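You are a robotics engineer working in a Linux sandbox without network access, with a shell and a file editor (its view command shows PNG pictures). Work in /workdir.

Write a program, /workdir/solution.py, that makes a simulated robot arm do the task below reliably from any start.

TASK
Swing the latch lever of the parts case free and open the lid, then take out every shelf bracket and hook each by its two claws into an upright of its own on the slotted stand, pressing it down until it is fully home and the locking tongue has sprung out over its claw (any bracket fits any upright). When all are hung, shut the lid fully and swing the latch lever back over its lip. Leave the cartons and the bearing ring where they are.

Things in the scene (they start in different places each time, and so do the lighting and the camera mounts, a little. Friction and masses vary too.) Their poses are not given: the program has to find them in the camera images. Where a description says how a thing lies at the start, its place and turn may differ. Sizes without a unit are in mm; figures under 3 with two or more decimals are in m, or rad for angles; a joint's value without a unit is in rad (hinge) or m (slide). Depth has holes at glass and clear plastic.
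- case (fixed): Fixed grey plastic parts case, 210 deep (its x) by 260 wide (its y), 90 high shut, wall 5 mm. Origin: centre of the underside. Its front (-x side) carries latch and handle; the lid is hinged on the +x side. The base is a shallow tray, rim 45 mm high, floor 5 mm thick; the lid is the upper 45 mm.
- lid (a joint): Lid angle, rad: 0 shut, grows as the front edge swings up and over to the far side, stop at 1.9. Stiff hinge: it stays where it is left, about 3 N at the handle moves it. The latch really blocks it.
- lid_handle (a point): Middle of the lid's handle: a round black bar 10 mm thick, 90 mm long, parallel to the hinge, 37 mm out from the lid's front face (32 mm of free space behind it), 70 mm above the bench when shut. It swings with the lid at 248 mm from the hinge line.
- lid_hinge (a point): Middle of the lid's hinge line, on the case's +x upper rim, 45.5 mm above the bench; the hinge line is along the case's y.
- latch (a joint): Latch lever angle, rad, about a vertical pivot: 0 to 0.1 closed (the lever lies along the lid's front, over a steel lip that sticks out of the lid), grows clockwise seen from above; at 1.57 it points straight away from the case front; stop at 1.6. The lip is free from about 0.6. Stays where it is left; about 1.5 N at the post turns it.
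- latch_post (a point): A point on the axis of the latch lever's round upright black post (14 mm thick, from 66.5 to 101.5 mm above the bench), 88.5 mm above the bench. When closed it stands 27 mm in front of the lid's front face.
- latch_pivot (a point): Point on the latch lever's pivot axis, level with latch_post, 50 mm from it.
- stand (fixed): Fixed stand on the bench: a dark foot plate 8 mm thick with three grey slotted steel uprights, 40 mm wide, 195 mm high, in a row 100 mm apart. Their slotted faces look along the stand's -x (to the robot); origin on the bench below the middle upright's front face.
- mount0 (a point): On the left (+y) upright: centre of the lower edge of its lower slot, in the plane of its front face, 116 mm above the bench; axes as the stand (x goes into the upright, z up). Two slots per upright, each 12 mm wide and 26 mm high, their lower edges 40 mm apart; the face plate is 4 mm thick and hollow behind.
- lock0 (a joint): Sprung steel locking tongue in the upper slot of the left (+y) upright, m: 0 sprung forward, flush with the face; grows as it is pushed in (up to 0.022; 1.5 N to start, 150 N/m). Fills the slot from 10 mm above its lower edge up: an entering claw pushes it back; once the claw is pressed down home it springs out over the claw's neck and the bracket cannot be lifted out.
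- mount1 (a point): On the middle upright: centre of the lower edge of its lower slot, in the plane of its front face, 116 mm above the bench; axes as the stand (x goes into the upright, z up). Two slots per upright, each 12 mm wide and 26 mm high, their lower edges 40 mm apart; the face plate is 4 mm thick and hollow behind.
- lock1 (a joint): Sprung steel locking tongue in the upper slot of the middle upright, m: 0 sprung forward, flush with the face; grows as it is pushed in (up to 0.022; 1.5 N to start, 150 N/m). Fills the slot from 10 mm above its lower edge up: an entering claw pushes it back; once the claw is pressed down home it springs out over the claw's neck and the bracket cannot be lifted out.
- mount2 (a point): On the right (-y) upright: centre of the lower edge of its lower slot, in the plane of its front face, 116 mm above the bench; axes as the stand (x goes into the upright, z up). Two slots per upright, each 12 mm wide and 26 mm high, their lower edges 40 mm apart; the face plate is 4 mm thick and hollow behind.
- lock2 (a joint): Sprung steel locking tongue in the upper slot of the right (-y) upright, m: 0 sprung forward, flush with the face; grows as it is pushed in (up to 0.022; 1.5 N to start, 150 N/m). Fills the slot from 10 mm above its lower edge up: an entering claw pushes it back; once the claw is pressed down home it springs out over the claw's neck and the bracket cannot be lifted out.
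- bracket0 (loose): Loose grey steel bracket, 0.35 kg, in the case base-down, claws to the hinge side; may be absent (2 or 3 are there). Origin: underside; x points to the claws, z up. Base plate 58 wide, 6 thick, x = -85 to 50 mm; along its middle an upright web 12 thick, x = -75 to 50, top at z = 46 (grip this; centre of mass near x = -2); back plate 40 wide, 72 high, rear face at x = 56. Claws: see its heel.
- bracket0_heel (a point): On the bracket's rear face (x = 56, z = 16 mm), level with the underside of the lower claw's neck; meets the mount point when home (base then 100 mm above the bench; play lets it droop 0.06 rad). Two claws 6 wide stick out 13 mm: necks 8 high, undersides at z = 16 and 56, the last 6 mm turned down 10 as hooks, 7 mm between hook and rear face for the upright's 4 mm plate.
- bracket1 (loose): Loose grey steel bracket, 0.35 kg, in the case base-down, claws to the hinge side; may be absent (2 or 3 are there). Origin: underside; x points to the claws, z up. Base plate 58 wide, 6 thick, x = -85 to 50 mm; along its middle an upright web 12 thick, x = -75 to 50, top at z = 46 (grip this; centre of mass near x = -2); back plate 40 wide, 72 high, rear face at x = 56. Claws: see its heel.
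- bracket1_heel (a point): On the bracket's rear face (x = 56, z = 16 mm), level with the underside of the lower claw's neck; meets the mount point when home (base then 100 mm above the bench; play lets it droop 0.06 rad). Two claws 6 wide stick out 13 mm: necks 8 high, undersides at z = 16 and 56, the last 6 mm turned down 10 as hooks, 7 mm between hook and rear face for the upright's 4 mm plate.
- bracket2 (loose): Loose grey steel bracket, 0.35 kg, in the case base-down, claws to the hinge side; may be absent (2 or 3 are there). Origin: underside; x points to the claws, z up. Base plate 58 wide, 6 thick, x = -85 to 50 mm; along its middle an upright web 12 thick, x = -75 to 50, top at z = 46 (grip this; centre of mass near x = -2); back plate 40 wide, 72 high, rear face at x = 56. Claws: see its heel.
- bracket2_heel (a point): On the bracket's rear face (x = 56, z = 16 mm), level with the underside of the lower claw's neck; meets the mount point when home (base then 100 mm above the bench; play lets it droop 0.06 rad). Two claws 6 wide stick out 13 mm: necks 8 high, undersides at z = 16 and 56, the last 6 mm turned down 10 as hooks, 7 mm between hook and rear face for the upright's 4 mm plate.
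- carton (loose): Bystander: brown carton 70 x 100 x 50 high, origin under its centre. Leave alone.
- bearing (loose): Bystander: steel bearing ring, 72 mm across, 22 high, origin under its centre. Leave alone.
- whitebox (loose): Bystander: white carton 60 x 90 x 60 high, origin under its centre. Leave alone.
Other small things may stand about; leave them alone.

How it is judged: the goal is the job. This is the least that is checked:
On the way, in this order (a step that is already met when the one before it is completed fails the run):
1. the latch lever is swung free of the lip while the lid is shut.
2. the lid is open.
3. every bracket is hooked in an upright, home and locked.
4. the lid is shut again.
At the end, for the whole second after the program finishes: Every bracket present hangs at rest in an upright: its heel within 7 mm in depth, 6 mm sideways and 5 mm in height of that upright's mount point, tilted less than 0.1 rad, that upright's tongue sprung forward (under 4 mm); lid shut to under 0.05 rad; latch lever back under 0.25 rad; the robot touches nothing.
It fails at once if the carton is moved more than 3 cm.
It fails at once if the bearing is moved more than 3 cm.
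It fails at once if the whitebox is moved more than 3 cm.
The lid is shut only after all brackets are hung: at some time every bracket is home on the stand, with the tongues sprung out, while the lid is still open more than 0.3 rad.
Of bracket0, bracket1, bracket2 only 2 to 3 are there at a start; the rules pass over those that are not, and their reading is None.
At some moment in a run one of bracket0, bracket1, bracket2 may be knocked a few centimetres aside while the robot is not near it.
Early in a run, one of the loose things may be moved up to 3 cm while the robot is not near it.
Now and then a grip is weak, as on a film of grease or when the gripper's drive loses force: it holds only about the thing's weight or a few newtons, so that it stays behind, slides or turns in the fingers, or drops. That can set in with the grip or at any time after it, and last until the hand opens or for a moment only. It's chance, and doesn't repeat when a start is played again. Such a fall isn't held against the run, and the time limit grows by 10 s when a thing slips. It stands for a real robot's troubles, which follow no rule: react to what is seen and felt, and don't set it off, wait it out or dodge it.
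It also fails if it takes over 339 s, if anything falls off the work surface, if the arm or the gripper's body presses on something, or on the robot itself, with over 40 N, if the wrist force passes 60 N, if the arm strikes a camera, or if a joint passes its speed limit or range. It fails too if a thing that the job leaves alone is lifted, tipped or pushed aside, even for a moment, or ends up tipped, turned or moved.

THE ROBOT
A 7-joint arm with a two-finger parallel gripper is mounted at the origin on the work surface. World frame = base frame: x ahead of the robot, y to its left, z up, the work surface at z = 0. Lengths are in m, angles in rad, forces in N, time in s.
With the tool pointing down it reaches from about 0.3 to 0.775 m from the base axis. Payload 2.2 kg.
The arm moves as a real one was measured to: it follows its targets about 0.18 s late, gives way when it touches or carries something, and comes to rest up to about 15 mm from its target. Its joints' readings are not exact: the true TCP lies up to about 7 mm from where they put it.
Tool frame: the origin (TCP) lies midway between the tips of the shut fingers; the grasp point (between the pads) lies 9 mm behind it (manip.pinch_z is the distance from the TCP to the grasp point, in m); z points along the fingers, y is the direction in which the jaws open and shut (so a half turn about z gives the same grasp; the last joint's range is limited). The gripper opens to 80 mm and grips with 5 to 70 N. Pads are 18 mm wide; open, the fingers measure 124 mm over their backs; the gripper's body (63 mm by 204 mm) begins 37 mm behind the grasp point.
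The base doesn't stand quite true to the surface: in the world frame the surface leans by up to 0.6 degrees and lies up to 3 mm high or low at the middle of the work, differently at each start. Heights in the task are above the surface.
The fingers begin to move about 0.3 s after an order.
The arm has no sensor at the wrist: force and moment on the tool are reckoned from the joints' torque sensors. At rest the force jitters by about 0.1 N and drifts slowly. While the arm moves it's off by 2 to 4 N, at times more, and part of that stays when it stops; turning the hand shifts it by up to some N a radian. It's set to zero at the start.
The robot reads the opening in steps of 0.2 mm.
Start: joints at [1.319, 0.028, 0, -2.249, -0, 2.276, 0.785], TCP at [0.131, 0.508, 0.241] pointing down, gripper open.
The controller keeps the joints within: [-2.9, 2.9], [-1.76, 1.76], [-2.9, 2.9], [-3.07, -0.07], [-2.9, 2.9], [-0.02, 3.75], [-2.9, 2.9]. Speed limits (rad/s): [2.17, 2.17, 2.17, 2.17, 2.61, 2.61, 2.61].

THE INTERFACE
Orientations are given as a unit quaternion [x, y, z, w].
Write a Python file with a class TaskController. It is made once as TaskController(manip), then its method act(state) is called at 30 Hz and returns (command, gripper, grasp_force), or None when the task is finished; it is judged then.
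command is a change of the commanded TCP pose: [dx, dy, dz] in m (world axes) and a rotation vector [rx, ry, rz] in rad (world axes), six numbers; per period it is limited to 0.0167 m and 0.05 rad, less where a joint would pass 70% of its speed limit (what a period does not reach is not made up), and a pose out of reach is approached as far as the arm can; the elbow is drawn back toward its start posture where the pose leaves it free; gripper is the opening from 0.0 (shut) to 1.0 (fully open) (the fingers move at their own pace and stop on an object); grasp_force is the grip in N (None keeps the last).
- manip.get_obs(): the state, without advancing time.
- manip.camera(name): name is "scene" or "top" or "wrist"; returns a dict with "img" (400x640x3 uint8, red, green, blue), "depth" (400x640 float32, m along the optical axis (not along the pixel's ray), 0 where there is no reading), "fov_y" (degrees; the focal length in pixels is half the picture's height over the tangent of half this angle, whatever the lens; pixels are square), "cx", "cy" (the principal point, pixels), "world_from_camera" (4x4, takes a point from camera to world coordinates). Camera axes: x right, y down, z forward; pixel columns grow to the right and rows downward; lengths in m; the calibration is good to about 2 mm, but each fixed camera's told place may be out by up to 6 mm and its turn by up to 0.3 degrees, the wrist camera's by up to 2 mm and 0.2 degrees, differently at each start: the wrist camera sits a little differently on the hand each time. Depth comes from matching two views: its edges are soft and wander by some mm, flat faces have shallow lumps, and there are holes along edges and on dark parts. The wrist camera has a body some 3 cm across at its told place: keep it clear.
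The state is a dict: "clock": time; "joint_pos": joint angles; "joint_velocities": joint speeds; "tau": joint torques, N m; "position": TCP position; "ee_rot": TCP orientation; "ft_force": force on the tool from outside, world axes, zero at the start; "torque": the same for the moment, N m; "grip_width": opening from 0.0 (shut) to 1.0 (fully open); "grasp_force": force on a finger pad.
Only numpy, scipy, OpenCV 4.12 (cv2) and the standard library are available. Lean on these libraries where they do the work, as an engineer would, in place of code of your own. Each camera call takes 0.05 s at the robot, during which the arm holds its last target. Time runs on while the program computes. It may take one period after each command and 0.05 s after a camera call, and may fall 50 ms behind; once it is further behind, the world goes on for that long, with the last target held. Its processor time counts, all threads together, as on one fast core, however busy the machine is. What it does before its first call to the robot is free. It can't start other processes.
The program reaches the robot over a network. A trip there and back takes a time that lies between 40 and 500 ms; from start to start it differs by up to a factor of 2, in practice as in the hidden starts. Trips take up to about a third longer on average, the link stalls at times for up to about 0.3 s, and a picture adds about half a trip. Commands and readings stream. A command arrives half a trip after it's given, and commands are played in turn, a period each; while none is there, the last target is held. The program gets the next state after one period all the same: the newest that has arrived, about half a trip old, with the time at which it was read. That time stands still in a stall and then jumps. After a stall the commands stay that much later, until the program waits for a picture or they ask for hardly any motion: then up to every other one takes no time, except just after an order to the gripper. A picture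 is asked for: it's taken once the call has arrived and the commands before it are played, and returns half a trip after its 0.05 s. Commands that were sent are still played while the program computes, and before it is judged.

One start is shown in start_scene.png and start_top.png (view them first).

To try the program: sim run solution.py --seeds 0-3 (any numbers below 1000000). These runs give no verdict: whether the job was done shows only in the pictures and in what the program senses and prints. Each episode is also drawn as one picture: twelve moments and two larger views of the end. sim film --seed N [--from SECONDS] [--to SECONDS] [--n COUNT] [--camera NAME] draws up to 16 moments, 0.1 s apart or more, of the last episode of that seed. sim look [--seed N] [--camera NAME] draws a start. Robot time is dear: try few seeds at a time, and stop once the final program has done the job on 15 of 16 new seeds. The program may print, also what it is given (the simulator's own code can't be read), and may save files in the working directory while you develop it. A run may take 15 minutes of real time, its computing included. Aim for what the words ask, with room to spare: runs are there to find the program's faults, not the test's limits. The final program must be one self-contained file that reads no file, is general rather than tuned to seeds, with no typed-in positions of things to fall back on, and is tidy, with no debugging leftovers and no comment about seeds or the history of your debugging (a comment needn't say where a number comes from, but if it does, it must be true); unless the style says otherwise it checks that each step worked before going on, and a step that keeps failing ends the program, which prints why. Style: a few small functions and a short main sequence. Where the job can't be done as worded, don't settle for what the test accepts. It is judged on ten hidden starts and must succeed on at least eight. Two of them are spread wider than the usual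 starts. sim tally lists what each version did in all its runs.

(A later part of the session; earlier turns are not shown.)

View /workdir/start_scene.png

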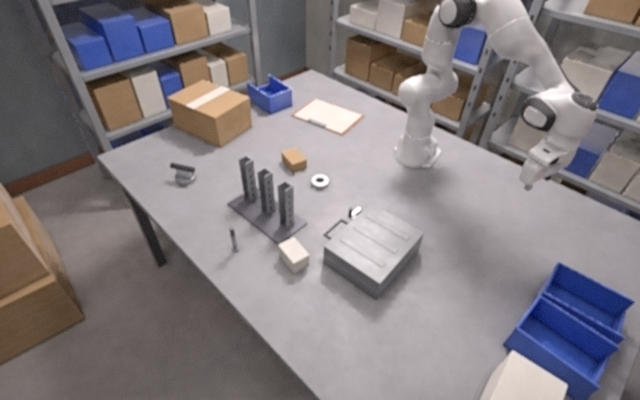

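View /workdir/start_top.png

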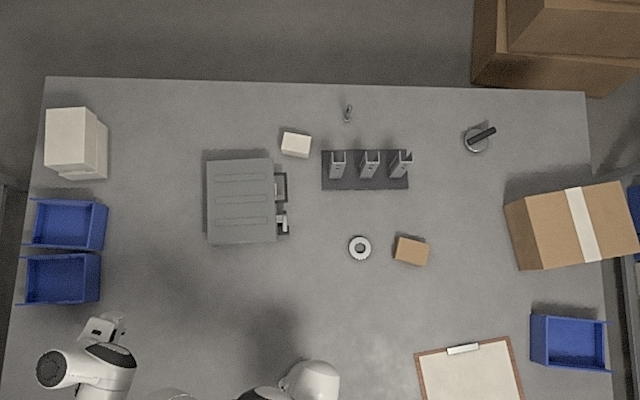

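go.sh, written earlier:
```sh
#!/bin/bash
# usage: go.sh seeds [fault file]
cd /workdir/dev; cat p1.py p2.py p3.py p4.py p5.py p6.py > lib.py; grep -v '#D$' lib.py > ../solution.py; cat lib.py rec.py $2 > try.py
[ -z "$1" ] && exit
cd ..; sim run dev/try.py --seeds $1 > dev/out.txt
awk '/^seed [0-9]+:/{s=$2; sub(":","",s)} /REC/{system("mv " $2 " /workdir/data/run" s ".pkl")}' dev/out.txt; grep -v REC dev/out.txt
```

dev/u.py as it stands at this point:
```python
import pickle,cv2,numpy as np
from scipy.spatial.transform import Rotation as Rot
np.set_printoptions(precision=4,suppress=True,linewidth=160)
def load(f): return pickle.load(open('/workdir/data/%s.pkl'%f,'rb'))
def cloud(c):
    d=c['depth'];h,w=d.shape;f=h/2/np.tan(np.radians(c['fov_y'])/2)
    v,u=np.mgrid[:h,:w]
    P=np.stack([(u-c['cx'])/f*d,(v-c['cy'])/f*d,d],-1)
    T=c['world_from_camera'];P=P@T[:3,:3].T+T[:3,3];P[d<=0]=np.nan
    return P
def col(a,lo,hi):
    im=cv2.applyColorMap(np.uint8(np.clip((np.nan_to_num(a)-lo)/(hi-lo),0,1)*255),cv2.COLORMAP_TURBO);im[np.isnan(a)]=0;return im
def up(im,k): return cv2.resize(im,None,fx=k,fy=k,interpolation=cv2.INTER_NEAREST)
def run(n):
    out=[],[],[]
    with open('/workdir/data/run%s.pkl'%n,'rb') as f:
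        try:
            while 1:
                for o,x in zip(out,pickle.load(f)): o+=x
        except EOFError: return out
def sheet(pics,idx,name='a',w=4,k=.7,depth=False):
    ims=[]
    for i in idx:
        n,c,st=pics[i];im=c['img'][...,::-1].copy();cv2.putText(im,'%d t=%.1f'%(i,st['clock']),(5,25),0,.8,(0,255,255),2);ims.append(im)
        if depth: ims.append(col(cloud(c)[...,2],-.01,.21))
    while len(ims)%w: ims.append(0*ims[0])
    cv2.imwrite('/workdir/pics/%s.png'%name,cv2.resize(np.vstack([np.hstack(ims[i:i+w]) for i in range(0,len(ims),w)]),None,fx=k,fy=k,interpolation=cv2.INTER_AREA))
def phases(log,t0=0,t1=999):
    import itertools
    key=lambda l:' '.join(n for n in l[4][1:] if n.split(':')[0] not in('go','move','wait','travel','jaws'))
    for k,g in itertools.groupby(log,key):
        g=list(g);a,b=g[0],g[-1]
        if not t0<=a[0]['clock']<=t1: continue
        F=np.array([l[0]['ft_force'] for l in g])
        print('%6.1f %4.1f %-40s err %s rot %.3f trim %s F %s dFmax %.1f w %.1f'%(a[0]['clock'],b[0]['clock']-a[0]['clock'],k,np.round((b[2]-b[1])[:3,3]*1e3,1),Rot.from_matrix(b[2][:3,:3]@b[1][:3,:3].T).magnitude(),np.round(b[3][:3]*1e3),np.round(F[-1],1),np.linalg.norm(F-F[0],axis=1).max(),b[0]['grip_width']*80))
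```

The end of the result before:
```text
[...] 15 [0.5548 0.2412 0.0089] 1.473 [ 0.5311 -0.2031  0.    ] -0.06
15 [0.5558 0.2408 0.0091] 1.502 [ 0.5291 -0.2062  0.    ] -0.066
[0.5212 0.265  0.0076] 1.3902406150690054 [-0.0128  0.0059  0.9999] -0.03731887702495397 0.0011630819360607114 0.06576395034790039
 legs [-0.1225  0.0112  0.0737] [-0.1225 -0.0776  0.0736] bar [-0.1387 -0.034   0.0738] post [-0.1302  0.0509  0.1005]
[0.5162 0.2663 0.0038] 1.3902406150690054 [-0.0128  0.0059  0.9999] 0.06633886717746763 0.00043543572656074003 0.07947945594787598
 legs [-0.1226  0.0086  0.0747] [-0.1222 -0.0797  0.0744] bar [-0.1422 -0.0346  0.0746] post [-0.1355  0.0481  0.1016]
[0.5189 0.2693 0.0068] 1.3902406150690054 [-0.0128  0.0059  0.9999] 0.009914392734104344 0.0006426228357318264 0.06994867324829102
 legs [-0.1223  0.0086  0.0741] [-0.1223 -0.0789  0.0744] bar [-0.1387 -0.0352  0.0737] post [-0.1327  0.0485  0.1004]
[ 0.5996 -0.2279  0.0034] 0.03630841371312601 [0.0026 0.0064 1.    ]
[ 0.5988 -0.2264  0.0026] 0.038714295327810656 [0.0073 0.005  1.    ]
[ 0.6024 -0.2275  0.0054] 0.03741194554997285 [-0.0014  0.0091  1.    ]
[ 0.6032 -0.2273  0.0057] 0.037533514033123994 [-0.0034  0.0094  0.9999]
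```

```bash
cd /workdir/dev; time ./go.sh 0; python3 -c "
from u import *
p,l,_=run(0);phases(l);sheet(p,range(len(p)))"
```

View /workdir/pics/a.png

```text
seed 0: ran (33.8 s, 0.17 s of it while the program computed)
  peaks (forces smoothed over 0.04 s; joint_speed as a share of its limit): {'wrist_N': 7.66, 'joint_speed': 0.31}
  printed:
    latch 0.03483693773149457 [0.5217 0.2713 0.008 ] 6.6667
    latch 0.7930595486808576 [0.5212 0.2714 0.0081] 19.1083
    Stopped: the latch post is not to be seen
seed 0 drawn, picture: /workdir/pics/film_18_0.png
1 run
   0.0  3.4                                          err [-3.6 -3.3 -0.7] rot 0.028 trim [3. 2. 0.] F [-2.9  0.3  1.6] dFmax 4.3 w 80.0
   3.5  2.8 swing_latch:298 view_front:289           err [ 2.5  0.2 -4. ] rot 0.008 trim [-8. -3.  3.] F [-0.   0.8 -2.5] dFmax 6.3 w 80.0
   6.3  2.3 swing_latch:305                          err [-2.3 -0.3  1.2] rot 0.006 trim [ 5.  3. -2.] F [-1.8  0.  -3.1] dFmax 4.2 w 33.9
   8.6  3.7 swing_latch:306                          err [ 0.9 -0.5 -2.2] rot 0.005 trim [-4. -4. -3.] F [-1.   0.8 -3.8] dFmax 3.2 w 33.9
  12.3  0.9 swing_latch:307                          err [-0.6 -0.3 -2.9] rot 0.003 trim [-4. -4. -3.] F [-3.5  1.5 -3.2] dFmax 12.4 w 13.8
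  13.2  1.6 swing_latch:308                          err [10.3  5.7 -2.8] rot 0.007 trim [ -8. -12.   5.] F [ 1.2  3.9 -5.5] dFmax 6.0 w 13.8
  14.8  0.6 swing_latch:309                          err [-0.7 -4.  -2.8] rot 0.005 trim [-10. -11.   7.] F [ 0.6  1.4 -7.5] dFmax 2.8 w 13.8
  15.4  0.9 swing_latch:310                          err [-1.8 -6.9  2.4] rot 0.008 trim [-10. -11.   7.] F [-1.9  0.3 -2.9] dFmax 5.8 w 33.7
  16.3  2.3 swing_latch:298 view_front:289           err [-3.5 -0.   4. ] rot 0.012 trim [ 8.  5. -3.] F [-2.1  0.8 -0.4] dFmax 4.1 w 33.9
  18.7  2.9 swing_latch:305                          err [ 0.7 -0.7 -3.1] rot 0.011 trim [-10.  -4.   5.] F [-0.5  0.7 -4.7] dFmax 5.1 w 33.9
  21.7  3.7 swing_latch:306                          err [ 2.6  1.  -1. ] rot 0.010 trim [ 3.  1. -1.] F [-2.4 -0.2 -3.6] dFmax 6.1 w 33.9
  25.4  0.9 swing_latch:307                          err [ 0.8  0.8 -1.3] rot 0.003 trim [ 3.  1. -1.] F [-1.5 -0.8 -1.1] dFmax 3.2 w 24.7
  26.3  1.3 swing_latch:308                          err [29.1  9.  -1.3] rot 0.005 trim [ -5. -10.   1.] F [-0.2  4.2 -0.5] dFmax 10.8 w 13.8
  27.6  0.6 swing_latch:309                          err [ 7.7 -0.1 -1.3] rot 0.012 trim [-15. -13.   3.] F [ 1.1  4.7 -3.1] dFmax 3.4 w 13.8
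  28.2  0.9 swing_latch:310                          err [-4.6 -4.9 -2.8] rot 0.006 trim [-15. -13.   3.] F [-0.3  1.  -3.1] dFmax 5.4 w 25.2
  29.1  2.6 swing_latch:298 view_front:289           err [-5.   0.3  2. ] rot 0.025 trim [11.  8. -7.] F [-1.1  0.8 -0.7] dFmax 5.7 w 33.9
  31.7  0.0                                          err [ 5.3  5.7 -4.6] rot 0.025 trim [11.  8. -7.] F [-1.3 -0.2  0.4] dFmax 0.0 w 33.9

real	0m31.759s
user	0m0.038s
sys	0m0.026s
```

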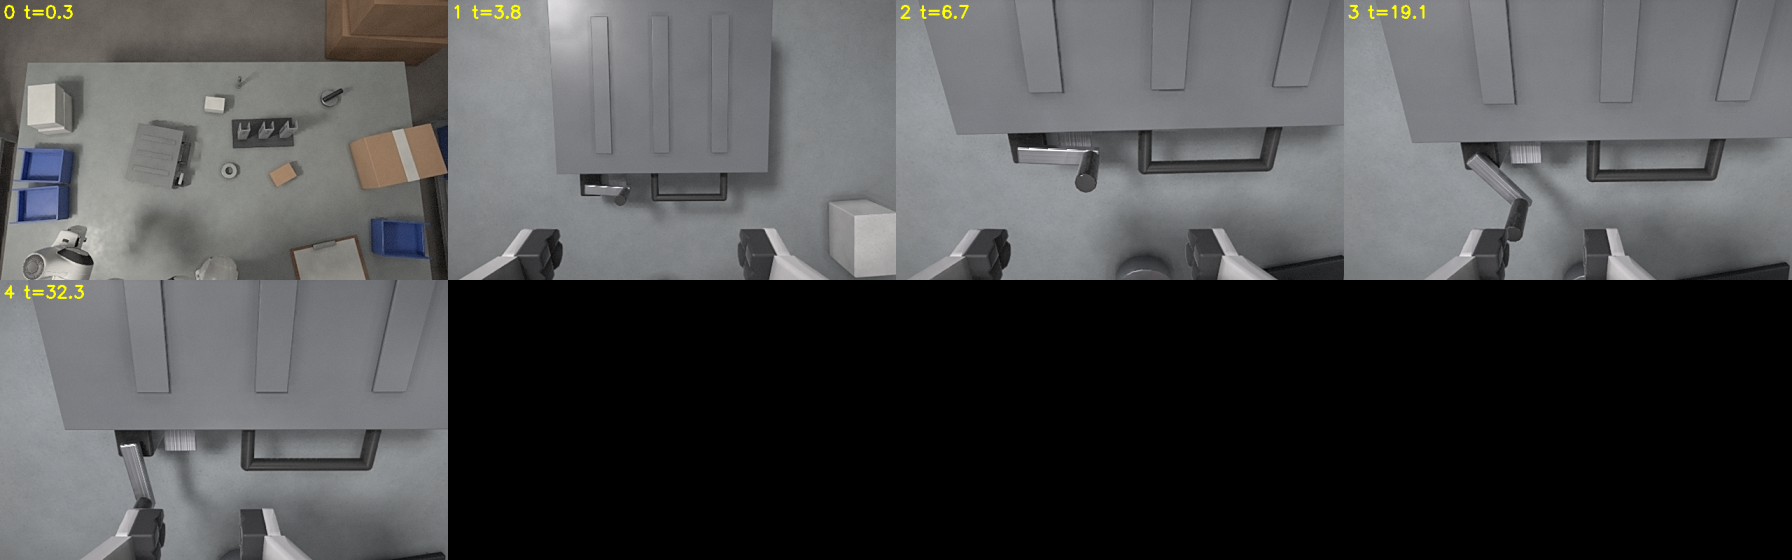

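```bash
cd /workdir/dev; cat > ident.py <<'E'
from u import *
from lib import *
from scipy.optimize import least_squares
DH=[(0,.333,0),(0,0,-1),(0,.316,1),(.0825,0,1),(-.0825,.384,-1),(0,0,1),(.088,0,1)]
def jac(q,p):
    T=np.eye(4);c=[]
    for (a,d,al),t in zip(DH,q):
        T=T@pose(x=a,roll=al*np.pi/2)@pose(z=d,yaw=t);c.append(np.r_[np.cross(T[:3,2],p-T[:3,3]),T[:3,2]])
    return np.array(c).T,T
def graph(rows,name='b',W=1800,H=200):
    im=np.full((H*len(rows),W,3),255,np.uint8)
    for a,(sc,*ys) in enumerate(rows):
        for g in(-.5,0,.5):cv2.line(im,(0,int(H*a+H/2+g*H/2)),(W,int(H*a+H/2+g*H/2)),(200,)*3)
        for y,cl in zip(ys,[(0,0,0),(0,0,255),(0,160,0),(255,0,0)]):
            cv2.polylines(im,[np.int32(np.c_[np.linspace(0,W,len(y)),H*a+H/2-np.clip(np.array(y)/sc,-1,1)*H/2])],False,cl)
    cv2.imwrite('/workdir/pics/%s.png'%name,im)
if __name__=='__main__':
  _,L,_=run(0)
  st=L[0][0];print(to_local(jac(st['joint_pos'],st['position'])[1],st['position']))
  J=np.array([jac(l[0]['joint_pos'],l[2][:3,3])[0] for l in L]);qd=np.array([l[0]['joint_velocities'] for l in L]);q=np.array([l[0]['joint_pos'] for l in L])
  tg=[changed(l[1],l[3]) for l in L]
  for lag in (10,11,12,13,14):
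    E=np.array([change(L[i][2],tg[max(i-lag,0)]) for i in range(len(L))]);print(lag,np.abs(E).mean(0))
  E=np.array([change(L[i][2],tg[max(i-12,0)]) for i in range(len(L))])
  def pred(x):
    f,kx,kr,dl=x[:7],x[7],x[8],x[9]
    s=np.zeros(7);S=[]
    for d in np.diff(q,axis=0,prepend=q[:1]):
        s=np.sign(d)+(s-np.sign(d))*np.exp(-abs(d)/dl);S.append(s)
    K=J.transpose(0,2,1)@np.diag([kx]*3+[kr]*3)@J+np.diag([40,30,50,25,35,25,10])
    return (J@np.linalg.solve(K,(np.array(S)*f)[...,None]))[...,0]
  w=np.array([1,1,1,.3,.3,.3])
  x0=[1]*4+[.4]*3+[400,15,.001]
  r=least_squares(lambda x:((pred(x)-E)*w).ravel(),x0,x_scale=x0,loss='soft_l1',f_scale=.001,bounds=(1e-5,5e3));print(r.x,np.median(abs(pred(r.x)-E),0),np.median(abs(E),0))
  P=pred(r.x);G=np.array([change(L[max(i-12,0)][1],L[i][2]) for i in range(len(L))])
  graph([(.016 if a<3 else .05,E[:,a],P[:,a],G[:,a]) for a in range(6)]+[(.1,*qd.T[[0,1,2,3]])])
E
python3 ident.py
```

View /workdir/pics/b.png

```text
[-0.     -0.      0.2192]
10 [0.0075 0.0055 0.0051 0.0195 0.007  0.0104]
11 [0.0067 0.0049 0.0046 0.0175 0.0067 0.0102]
12 [0.0062 0.0043 0.004  0.0156 0.0065 0.0099]
13 [0.0061 0.0039 0.0035 0.0138 0.0063 0.0096]
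14 [0.0061 0.0038 0.0032 0.0129 0.0063 0.0093]
[  0.2496   0.8338   0.6361   1.3732   1.0096   0.4278   0.4488 221.5312  11.9531   0.0001] [0.0017 0.0015 0.0017 0.0049 0.003  0.0038] [0.0051 0.0029 0.003  0.0104 0.0057 0.0059]
```

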